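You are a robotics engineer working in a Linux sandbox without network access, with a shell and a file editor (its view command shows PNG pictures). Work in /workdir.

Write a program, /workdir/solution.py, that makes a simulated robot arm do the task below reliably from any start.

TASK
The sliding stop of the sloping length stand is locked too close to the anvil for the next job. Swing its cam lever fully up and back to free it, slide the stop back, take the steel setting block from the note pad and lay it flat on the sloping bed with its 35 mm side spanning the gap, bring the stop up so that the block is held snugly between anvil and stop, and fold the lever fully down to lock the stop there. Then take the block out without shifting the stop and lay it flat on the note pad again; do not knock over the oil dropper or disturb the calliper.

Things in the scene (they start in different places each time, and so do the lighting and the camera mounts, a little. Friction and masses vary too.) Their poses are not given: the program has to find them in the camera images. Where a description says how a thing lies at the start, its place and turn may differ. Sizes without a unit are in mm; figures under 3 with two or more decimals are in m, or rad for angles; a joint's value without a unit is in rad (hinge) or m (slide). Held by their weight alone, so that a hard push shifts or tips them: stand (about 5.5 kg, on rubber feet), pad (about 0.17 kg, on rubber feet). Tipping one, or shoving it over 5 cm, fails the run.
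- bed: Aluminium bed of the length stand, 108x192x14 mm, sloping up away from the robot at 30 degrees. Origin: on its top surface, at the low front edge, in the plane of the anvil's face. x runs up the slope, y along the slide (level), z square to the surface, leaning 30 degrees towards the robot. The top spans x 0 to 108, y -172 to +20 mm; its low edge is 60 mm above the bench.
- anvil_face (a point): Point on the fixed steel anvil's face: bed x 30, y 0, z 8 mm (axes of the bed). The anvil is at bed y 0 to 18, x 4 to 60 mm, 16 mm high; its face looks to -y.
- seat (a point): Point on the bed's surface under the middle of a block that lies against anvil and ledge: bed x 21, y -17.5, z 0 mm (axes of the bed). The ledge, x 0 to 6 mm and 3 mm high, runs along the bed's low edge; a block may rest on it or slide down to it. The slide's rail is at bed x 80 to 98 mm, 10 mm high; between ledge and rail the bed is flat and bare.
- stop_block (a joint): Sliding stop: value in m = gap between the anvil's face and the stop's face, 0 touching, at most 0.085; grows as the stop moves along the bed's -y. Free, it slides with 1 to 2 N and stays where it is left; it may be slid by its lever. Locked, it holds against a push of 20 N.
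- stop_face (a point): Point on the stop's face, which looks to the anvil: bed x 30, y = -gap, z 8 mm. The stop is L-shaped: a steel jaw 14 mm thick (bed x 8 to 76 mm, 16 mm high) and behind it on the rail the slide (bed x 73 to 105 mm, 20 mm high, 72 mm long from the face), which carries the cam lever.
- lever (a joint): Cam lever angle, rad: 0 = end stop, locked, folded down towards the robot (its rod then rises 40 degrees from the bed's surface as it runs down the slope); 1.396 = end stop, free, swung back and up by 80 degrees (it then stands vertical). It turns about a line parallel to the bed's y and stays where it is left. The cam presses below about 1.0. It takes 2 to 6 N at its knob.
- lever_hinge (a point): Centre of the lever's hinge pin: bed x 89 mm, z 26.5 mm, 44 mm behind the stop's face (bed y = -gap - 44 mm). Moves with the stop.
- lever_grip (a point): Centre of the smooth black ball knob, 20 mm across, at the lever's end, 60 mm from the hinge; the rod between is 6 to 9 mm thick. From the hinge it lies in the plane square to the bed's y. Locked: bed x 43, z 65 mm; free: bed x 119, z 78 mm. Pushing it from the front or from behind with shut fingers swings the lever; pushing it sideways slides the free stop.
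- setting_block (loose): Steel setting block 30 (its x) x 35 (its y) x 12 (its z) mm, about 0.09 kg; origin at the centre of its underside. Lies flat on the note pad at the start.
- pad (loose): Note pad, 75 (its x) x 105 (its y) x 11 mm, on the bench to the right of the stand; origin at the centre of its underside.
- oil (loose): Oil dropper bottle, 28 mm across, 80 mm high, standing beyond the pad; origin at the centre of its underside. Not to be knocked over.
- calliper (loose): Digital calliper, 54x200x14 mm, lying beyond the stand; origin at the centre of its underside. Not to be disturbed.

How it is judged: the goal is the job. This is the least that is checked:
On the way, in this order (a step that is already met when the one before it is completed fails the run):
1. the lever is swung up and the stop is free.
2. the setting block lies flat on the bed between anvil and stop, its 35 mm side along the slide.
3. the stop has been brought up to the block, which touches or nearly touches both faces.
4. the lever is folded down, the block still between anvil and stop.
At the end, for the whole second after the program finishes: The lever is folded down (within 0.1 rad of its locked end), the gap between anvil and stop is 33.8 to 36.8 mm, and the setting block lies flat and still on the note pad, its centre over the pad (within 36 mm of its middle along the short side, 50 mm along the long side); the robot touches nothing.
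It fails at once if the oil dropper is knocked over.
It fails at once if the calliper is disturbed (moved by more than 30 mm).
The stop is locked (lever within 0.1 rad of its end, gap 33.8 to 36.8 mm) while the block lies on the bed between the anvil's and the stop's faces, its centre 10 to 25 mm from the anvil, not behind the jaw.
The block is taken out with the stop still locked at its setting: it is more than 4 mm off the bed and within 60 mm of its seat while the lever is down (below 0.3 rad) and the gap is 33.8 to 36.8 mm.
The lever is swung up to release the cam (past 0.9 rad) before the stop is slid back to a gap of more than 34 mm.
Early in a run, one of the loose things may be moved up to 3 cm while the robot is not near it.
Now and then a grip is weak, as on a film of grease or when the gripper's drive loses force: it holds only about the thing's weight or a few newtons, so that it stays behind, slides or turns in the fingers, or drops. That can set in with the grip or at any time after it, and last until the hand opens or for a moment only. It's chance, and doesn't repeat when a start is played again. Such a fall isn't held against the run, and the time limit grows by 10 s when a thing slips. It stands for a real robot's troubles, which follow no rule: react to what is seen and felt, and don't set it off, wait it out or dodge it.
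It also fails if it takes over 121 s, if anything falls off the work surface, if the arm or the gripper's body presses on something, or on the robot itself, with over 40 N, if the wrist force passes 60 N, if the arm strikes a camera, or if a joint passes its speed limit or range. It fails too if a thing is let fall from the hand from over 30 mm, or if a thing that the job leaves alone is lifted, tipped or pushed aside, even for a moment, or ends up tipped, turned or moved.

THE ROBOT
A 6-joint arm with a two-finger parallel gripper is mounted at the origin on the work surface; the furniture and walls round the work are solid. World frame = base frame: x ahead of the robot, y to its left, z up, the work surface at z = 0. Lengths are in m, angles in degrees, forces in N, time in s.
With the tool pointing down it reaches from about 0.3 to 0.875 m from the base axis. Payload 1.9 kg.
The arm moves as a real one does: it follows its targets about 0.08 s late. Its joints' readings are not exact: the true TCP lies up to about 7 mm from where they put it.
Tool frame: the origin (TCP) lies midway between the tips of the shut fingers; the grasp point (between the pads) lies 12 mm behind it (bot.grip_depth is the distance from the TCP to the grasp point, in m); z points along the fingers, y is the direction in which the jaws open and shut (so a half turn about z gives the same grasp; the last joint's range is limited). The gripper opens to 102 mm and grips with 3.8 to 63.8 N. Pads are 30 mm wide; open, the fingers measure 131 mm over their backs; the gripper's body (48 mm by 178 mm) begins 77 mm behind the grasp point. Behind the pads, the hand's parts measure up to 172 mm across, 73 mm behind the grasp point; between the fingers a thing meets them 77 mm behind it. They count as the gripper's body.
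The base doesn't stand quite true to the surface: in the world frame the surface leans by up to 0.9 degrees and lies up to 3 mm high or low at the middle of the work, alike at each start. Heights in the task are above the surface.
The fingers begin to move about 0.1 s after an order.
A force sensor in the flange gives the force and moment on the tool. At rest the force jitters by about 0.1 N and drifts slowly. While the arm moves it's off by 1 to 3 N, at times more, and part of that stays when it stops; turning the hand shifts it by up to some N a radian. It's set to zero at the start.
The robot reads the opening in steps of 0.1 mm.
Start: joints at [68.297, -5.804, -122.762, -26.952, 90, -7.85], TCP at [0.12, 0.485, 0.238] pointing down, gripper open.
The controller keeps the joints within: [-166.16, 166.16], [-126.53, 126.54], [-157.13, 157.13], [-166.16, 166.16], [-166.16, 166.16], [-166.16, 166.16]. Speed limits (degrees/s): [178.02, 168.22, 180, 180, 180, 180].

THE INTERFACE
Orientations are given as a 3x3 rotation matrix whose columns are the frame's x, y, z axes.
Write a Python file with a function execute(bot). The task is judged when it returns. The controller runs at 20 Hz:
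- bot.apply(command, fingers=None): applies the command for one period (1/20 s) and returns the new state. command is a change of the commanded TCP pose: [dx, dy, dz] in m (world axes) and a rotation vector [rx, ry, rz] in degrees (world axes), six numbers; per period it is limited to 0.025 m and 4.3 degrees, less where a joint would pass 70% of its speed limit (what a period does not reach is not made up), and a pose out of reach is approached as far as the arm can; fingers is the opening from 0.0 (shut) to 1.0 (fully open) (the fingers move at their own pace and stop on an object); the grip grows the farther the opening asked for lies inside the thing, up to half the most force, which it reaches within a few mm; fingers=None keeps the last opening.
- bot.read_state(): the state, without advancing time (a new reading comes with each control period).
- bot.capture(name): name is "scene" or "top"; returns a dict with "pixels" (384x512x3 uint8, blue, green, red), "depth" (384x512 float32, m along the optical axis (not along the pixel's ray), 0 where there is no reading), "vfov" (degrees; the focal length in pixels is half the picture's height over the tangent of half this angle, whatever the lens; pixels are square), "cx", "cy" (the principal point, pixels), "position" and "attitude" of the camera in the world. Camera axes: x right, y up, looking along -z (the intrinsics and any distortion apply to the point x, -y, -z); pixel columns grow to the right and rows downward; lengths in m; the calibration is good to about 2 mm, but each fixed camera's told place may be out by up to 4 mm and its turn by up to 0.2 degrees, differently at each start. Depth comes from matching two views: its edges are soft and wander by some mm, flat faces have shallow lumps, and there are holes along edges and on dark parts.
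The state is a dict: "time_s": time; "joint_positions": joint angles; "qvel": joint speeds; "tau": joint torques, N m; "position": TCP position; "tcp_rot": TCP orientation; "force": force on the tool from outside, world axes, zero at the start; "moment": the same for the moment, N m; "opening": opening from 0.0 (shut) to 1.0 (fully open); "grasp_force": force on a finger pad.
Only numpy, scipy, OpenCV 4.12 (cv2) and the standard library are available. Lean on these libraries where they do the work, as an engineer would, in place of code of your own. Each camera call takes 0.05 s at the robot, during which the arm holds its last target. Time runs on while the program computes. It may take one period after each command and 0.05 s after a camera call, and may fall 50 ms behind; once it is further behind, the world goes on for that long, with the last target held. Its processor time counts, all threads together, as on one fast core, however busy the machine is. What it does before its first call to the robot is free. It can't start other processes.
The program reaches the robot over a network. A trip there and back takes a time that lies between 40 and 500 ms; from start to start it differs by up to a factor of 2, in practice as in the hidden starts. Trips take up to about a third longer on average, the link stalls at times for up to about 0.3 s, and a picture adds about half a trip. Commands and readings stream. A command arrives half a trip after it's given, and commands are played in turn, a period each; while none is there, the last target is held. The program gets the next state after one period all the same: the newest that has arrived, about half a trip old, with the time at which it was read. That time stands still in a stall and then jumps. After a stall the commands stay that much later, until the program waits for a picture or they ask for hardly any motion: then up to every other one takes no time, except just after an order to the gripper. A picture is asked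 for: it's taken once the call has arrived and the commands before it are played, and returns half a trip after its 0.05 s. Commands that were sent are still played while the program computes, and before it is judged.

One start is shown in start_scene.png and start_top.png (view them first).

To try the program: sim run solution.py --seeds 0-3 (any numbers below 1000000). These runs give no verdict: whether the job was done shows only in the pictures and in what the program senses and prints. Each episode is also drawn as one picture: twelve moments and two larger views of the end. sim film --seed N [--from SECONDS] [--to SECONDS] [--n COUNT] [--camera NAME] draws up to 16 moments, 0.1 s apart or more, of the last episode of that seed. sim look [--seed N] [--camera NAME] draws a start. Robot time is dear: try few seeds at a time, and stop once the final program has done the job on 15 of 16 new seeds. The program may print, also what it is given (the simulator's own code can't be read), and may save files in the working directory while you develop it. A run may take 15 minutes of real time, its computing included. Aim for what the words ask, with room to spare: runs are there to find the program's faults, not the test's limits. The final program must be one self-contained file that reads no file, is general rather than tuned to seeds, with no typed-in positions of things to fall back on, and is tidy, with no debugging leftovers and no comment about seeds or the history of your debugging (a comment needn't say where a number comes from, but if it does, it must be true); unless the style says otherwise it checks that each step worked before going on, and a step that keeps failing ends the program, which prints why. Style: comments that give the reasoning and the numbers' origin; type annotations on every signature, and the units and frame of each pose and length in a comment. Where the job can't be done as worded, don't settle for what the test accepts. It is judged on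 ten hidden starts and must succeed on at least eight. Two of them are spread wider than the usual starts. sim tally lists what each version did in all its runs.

View /workdir/start_scene.png

View /workdir/start_top.png

```bash
cd /workdir; ls -la; sim --help; sim run --help; sim look --help; sim film --help; nproc; python3 -c "import matplotlib; print('mpl')"
```

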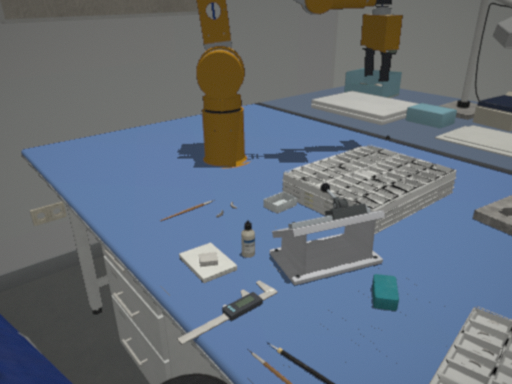

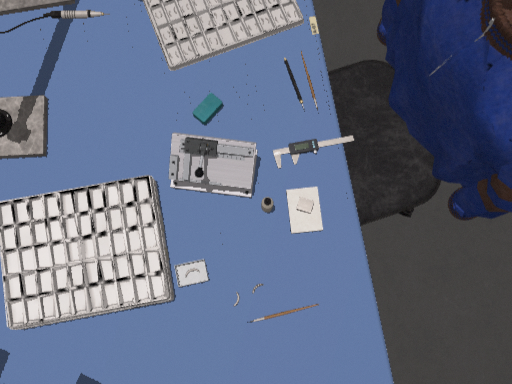

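```text
total 540
drwxr-xr-x  3 agent agent   4096 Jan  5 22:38 .
drwxr-xr-x 23 root  root    4096 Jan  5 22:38 ..
drwxr-xr-x  2 agent agent   4096 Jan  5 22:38 pics
-rw-r--r--  1 agent agent 248650 Jan  1  1970 start_scene.png
-rw-r--r--  1 agent agent 288844 Jan  1  1970 start_top.png
usage: sim [-h] {run,look,film,tally} ...

positional arguments:
  {run,look,film,tally}

options:
  -h, --help            show this help message and exit
usage: sim run [-h] [--seeds SEEDS] [--film] program

positional arguments:
  program

options:
  -h, --help     show this help message and exit
  --seeds SEEDS
  --film
usage: sim look [-h] [--seed SEED] [--camera CAMERA]

options:
  -h, --help       show this help message and exit
  --seed SEED
  --camera CAMERA
usage: sim film [-h] [--seed SEED] [--from START] [--to STOP] [--n N]
                [--camera CAMERA]

options:
  -h, --help       show this help message and exit
  --seed SEED
  --from START
  --to STOP
  --n N
  --camera CAMERA
4
Traceback (most recent call last):
  File "<string>", line 1, in <module>
    import matplotlib; print('mpl')
    ^^^^^^^^^^^^^^^^^
ModuleNotFoundError: No module named 'matplotlib'
```

```bash
cd /workdir; mkdir -p data; cat > cap.py <<'E'
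import pickle, os, numpy as np
def execute(bot):
    s=bot.read_state(); print(s)
    d={'top':[], 'scene':[]}
    for i in range(4):
        for n in d:
            d[n].append(bot.capture(n)); print(bot.read_state()['time_s'],end=' ')
    c=d['top'][0]
    for n in d: print({k:v for k,v in d[n][0].items() if k not in('pixels','depth')})
    name='data/cap_%d.pkl'%int(abs(c['position'][0])*1e6)
    print(name, bot.grip_depth, [a for a in dir(bot) if not a.startswith('_')])
    pickle.dump(d,open(name,'wb'))
E
sim run cap.py --seeds 0-5; ls -la data pics
```

```text
seed 0: ran (5.12 s)
  peaks (forces smoothed over 0.04 s; joint_speed as a share of its limit): {'wrist_N': 0.02, 'joint_speed': 0.0}
  printed:
    {'time_s': 0.0, 'joint_positions': array([  68.29589053,   -5.78218519, -122.80724519,  -26.91559418,
             90.00032189,   -7.85186881]), 'qvel': array([ 0.03074522, -0.01339867, -0.0714401 , -0.01425607, -0.0468752 ,
           -0.02256386]), 'tau': array([-1.33908148e-01, -1.52822983e+01,  1.94494156e+01, -4.54650507e+00,
           -8.51716585e-03,  5.39722442e-03]), 'position': array([0.11952556, 0.48498316, 0.23771364]), 'tcp_rot': array([[ 2.39418143e-01,  9.70916292e-01, -7.11762247e-04],
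           [ 9.70914710e-01, -2.39419052e-01, -1.77301445e-03],
           [-1.89185806e-03, -2.66568609e-04, -9.99998175e-01]]), 'force': array([0., 0., 0.]), 'moment': array([-4.77249274e-05, -6.71504976e-04,  4.06200343e-04]), 'grasp_force': 0.0, 'opening': 0.999656728128678}
    0.325 0.8167 1.3167 1.7417 2.25 2.7167 3.2 3.625 {'vfov': 35.07800988087004, 'cx': 258.5865935670726, 'cy': 192.16840787101975, 'position': array([ 0.33887321, -0.11612492,  1.39931567]), 'attitude': array([[ 0.00406698,  0.98473737, -0.17399933],
           [-0.99991672,  0.00613577,  0.01135337],
           [ 0.01224771,  0.17393866,  0.98468032]])}
    {'vfov': 48.56248014593776, 'cx': 248.738877137423, 'cy': 203.25184300677515, 'position': array([ 1.26907497, -0.43197909,  0.47382648]), 'attitude': array([[ 0.36470253, -0.38534952,  0.8476425 ],
           [ 0.93052474,  0.18349434, -0.31694407],
           [-0.03340335,  0.90434262,  0.42549811]])}
    data/cap_338873.pkl 0.0115 ['PlanningError', 'apply', 'capture', 'grip_depth', 'read_state']
seed 1: ran (4.13 s)
  peaks (forces smoothed over 0.04 s; joint_speed as a share of its limit): {'wrist_N': 0.02, 'joint_speed': 0.0}
  printed:
    {'time_s': 0.0, 'joint_positions': array([  68.29699042,   -5.7811772 , -122.80877908,  -26.916689  ,
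             90.0006326 ,   -7.84895954]), 'qvel': array([-0.01321515,  0.01759033, -0.06206411,  0.00955558,  0.07545279,
            0.03290403]), 'tau': array([-1.30940444e-01, -1.53002440e+01,  1.94561890e+01, -4.54447270e+00,
            6.60559006e-03,  1.26672860e-02]), 'position': array([0.11951242, 0.48497936, 0.23769476]), 'tcp_rot': array([[ 2.39448787e-01,  9.70908725e-01, -7.26106191e-04],
           [ 9.70907105e-01, -2.39449729e-01, -1.79448848e-03],
           [-1.91615046e-03, -2.75293570e-04, -9.99998126e-01]]), 'force': array([0., 0., 0.]), 'moment': array([0.00778312, 0.00518845, 0.00293277]), 'grasp_force': 0.0, 'opening': 0.999656728128678}
    0.25 0.6167 0.9667 1.3583 1.6833 2.025 2.3917 2.7417 {'vfov': 35.07800988087004, 'cx': 258.5865935670726, 'cy': 192.16840787101975, 'position': array([ 0.3411017 , -0.12759837,  1.39651538]), 'attitude': array([[-0.01908519,  0.98856253, -0.14959903],
           [-0.99970632, -0.01663325,  0.01762429],
           [ 0.01493439,  0.14989146,  0.98858966]])}
    {'vfov': 48.56248014593776, 'cx': 248.738877137423, 'cy': 203.25184300677515, 'position': array([ 1.28441403, -0.41413497,  0.47812199]), 'attitude': array([[ 0.37333835, -0.41382321,  0.83028238],
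           [ 0.92763252,  0.17693364, -0.32892611],
           [-0.01078763,  0.89299767,  0.44993198]])}
    data/cap_341101.pkl 0.0115 ['PlanningError', 'apply', 'capture', 'grip_depth', 'read_state']
seed 2: ran (4.03 s)
  peaks (forces smoothed over 0.04 s; joint_speed as a share of its limit): {'wrist_N': 0.02, 'joint_speed': 0.0}
  printed:
    {'time_s': 0.0, 'joint_positions': array([  68.29847087,   -5.78113955, -122.80807167,  -26.91569675,
             89.99943595,   -7.84807714]), 'qvel': array([-0.02114259, -0.02209977,  0.0326462 ,  0.03513764,  0.04465006,
           -0.06930743]), 'tau': array([-1.33858985e-01, -1.53123073e+01,  1.94488808e+01, -4.54677789e+00,
           -7.27538471e-03, -9.93487316e-03]), 'position': array([0.11950484, 0.48498132, 0.23769733]), 'tcp_rot': array([[ 2.39438646e-01,  9.70911238e-01, -7.08735919e-04],
           [ 9.70909589e-01, -2.39439559e-01, -1.80745976e-03],
           [-1.92458241e-03, -2.55342783e-04, -9.99998115e-01]]), 'force': array([0., 0., 0.]), 'moment': array([-0.00011948,  0.00113072,  0.00085267]), 'grasp_force': 0.0, 'opening': 0.999656728128678}
    0.275 0.6167 0.975 1.3167 1.65 1.975 2.3167 2.6417 {'vfov': 35.07800988087004, 'cx': 258.5865935670726, 'cy': 192.16840787101975, 'position': array([ 0.32582011, -0.13390481,  1.42332787]), 'attitude': array([[-0.02873147,  0.98529295, -0.16844078],
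           [-0.99958389, -0.02788887,  0.00736644],
           [ 0.00256048,  0.16858234,  0.98568425]])}
    {'vfov': 48.56248014593776, 'cx': 248.738877137423, 'cy': 203.25184300677515, 'position': array([ 1.26513014, -0.43378674,  0.48444958]), 'attitude': array([[ 0.35392596, -0.42113606,  0.83509331],
           [ 0.93527076,  0.1615035 , -0.31493684],
           [-0.00223923,  0.89250268,  0.45103653]])}
    data/cap_325820.pkl 0.0115 ['PlanningError', 'apply', 'capture', 'grip_depth', 'read_state']
seed 3: ran (3.95 s)
  peaks (forces smoothed over 0.04 s; joint_speed as a share of its limit): {'wrist_N': 0.02, 'joint_speed': 0.0}
  printed:
    {'time_s': 0.0, 'joint_positions': array([  68.29740411,   -5.78133745, -122.80917023,  -26.91582175,
             90.00211293,   -7.84953908]), 'qvel': array([-0.03161166,  0.03814647, -0.00082217,  0.04779196, -0.00642746,
           -0.05437889]), 'tau': array([-1.45313112e-01, -1.53325748e+01,  1.94457977e+01, -4.53142435e+00,
           -8.17445772e-04, -2.03944728e-03]), 'position': array([0.11950085, 0.4849767 , 0.23768933]), 'tcp_rot': array([[ 2.39431945e-01,  9.70912854e-01, -7.57186015e-04],
           [ 9.70911228e-01, -2.39432950e-01, -1.80274744e-03],
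           [-1.93160594e-03, -3.03525079e-04, -9.99998088e-01]]), 'force': array([0., 0., 0.]), 'moment': array([-0.00612722,  0.00095969,  0.00467094]), 'grasp_force': 0.0, 'opening': 0.999656728128678}
    0.2333 0.575 0.9 1.2167 1.5167 1.8667 2.2167 2.55 {'vfov': 35.07800988087004, 'cx': 258.5865935670726, 'cy': 192.16840787101975, 'position': array([ 0.34126789, -0.13450162,  1.41855669]), 'attitude': array([[-0.01242907,  0.9875635 , -0.15672861],
           [-0.99991497, -0.01165663,  0.00584677],
           [ 0.00394713,  0.15678795,  0.9876244 ]])}
    {'vfov': 48.56248014593776, 'cx': 248.738877137423, 'cy': 203.25184300677515, 'position': array([ 1.27406249, -0.42252282,  0.48839204]), 'attitude': array([[ 0.36546681, -0.40875998,  0.83627106],
           [ 0.93079299,  0.15310735, -0.33193757],
           [ 0.00764355,  0.89970741,  0.43642658]])}
    data/cap_341267.pkl 0.0115 ['PlanningError', 'apply', 'capture', 'grip_depth', 'read_state']
seed 4: ran (4.54 s)
  peaks (forces smoothed over 0.04 s; joint_speed as a share of its limit): {'wrist_N': 0.02, 'joint_speed': 0.0}
  printed:
    {'time_s': 0.0, 'joint_positions': array([  68.29724963,   -5.78113089, -122.80838226,  -26.91493981,
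             90.00086203,   -7.84961406]), 'qvel': array([-0.00799143,  0.02143756, -0.02586085, -0.01617445, -0.02320998,
           -0.00744223]), 'tau': array([-1.36245648e-01, -1.53229256e+01,  1.94457364e+01, -4.54135083e+00,
           -1.95143061e-02, -7.56579421e-03]), 'position': array([0.11950764, 0.48497599, 0.2376916 ]), 'tcp_rot': array([[ 2.39433286e-01,  9.70912538e-01, -7.38845801e-04],
           [ 9.70910881e-01, -2.39434259e-01, -1.81569207e-03],
           [-1.93978320e-03, -2.82616308e-04, -9.99998079e-01]]), 'force': array([0., 0., 0.]), 'moment': array([ 0.00108692, -0.0020329 ,  0.009513  ]), 'grasp_force': 0.0, 'opening': 0.999656728128678}
    0.3 0.6917 1.0667 1.5 1.9333 2.275 2.725 3.1333 {'vfov': 35.07800988087004, 'cx': 258.5865935670726, 'cy': 192.16840787101975, 'position': array([ 0.34286274, -0.12912602,  1.39398885]), 'attitude': array([[-0.03114183,  0.98395482, -0.17567895],
           [-0.99942322, -0.02827273,  0.01881146],
           [ 0.0135427 ,  0.17616345,  0.98426777]])}
    {'vfov': 48.56248014593776, 'cx': 248.738877137423, 'cy': 203.25184300677515, 'position': array([ 1.28083668, -0.41101224,  0.49798513]), 'attitude': array([[ 0.34232882, -0.43714689,  0.8316932 ],
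           [ 0.93955147,  0.16619033, -0.29937237],
           [-0.00734966,  0.88390235,  0.46761374]])}
    data/cap_342862.pkl 0.0115 ['PlanningError', 'apply', 'capture', 'grip_depth', 'read_state']
seed 5: ran (4.69 s)
  peaks (forces smoothed over 0.04 s; joint_speed as a share of its limit): {'wrist_N': 0.02, 'joint_speed': 0.0}
  printed:
    {'time_s': 0.0, 'joint_positions': array([  68.29748697,   -5.78229715, -122.80866826,  -26.91749906,
             90.00107098,   -7.85099609]), 'qvel': array([ 0.01623027,  0.07347482, -0.03877139, -0.04453738,  0.02572326,
           -0.02356337]), 'tau': array([-1.34891977e-01, -1.53480078e+01,  1.94320290e+01, -4.53504316e+00,
           -2.31873662e-02,  6.29445401e-03]), 'position': array([0.11950842, 0.48498585, 0.23770843]), 'tcp_rot': array([[ 2.39405887e-01,  9.70919308e-01, -7.20027948e-04],
           [ 9.70917755e-01, -2.39406809e-01, -1.75857125e-03],
           [-1.87981038e-03, -2.78075607e-04, -9.99998194e-01]]), 'force': array([0., 0., 0.]), 'moment': array([-0.00915522, -0.00321999, -0.00078107]), 'grasp_force': 0.0, 'opening': 0.999656728128678}
    0.425 0.825 1.2167 1.6083 2.0333 2.4333 2.8667 3.2667 {'vfov': 35.07800988087004, 'cx': 258.5865935670726, 'cy': 192.16840787101975, 'position': array([ 0.31687418, -0.12829012,  1.42359776]), 'attitude': array([[-0.01823216,  0.98337335, -0.18067773],
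           [-0.99977851, -0.01603089,  0.01363629],
           [ 0.01051314,  0.18088633,  0.98344782]])}
    {'vfov': 48.56248014593776, 'cx': 248.738877137423, 'cy': 203.25184300677515, 'position': array([ 1.27503789, -0.40556451,  0.47562247]), 'attitude': array([[ 0.37122324, -0.38763539,  0.8437607 ],
           [ 0.92819055,  0.1799717 , -0.32568772],
           [-0.02560496,  0.90407355,  0.42660918]])}
    data/cap_316874.pkl 0.0115 ['PlanningError', 'apply', 'capture', 'grip_depth', 'read_state']
6 run
data:
total 64544
drwxr-xr-x 2 agent agent     4096 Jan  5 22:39 .
drwxr-xr-x 4 agent agent     4096 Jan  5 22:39 ..
-rw-r--r-- 1 agent agent 11012680 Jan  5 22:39 cap_316874.pkl
-rw-r--r-- 1 agent agent 11012680 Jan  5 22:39 cap_325820.pkl
-rw-r--r-- 1 agent agent 11012680 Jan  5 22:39 cap_338873.pkl
-rw-r--r-- 1 agent agent 11012680 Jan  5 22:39 cap_341101.pkl
-rw-r--r-- 1 agent agent 11012680 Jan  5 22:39 cap_341267.pkl
-rw-r--r-- 1 agent agent 11012680 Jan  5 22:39 cap_342862.pkl

pics:
total 8
drwxr-xr-x 2 agent agent 4096 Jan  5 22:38 .
drwxr-xr-x 4 agent agent 4096 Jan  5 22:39 ..
```

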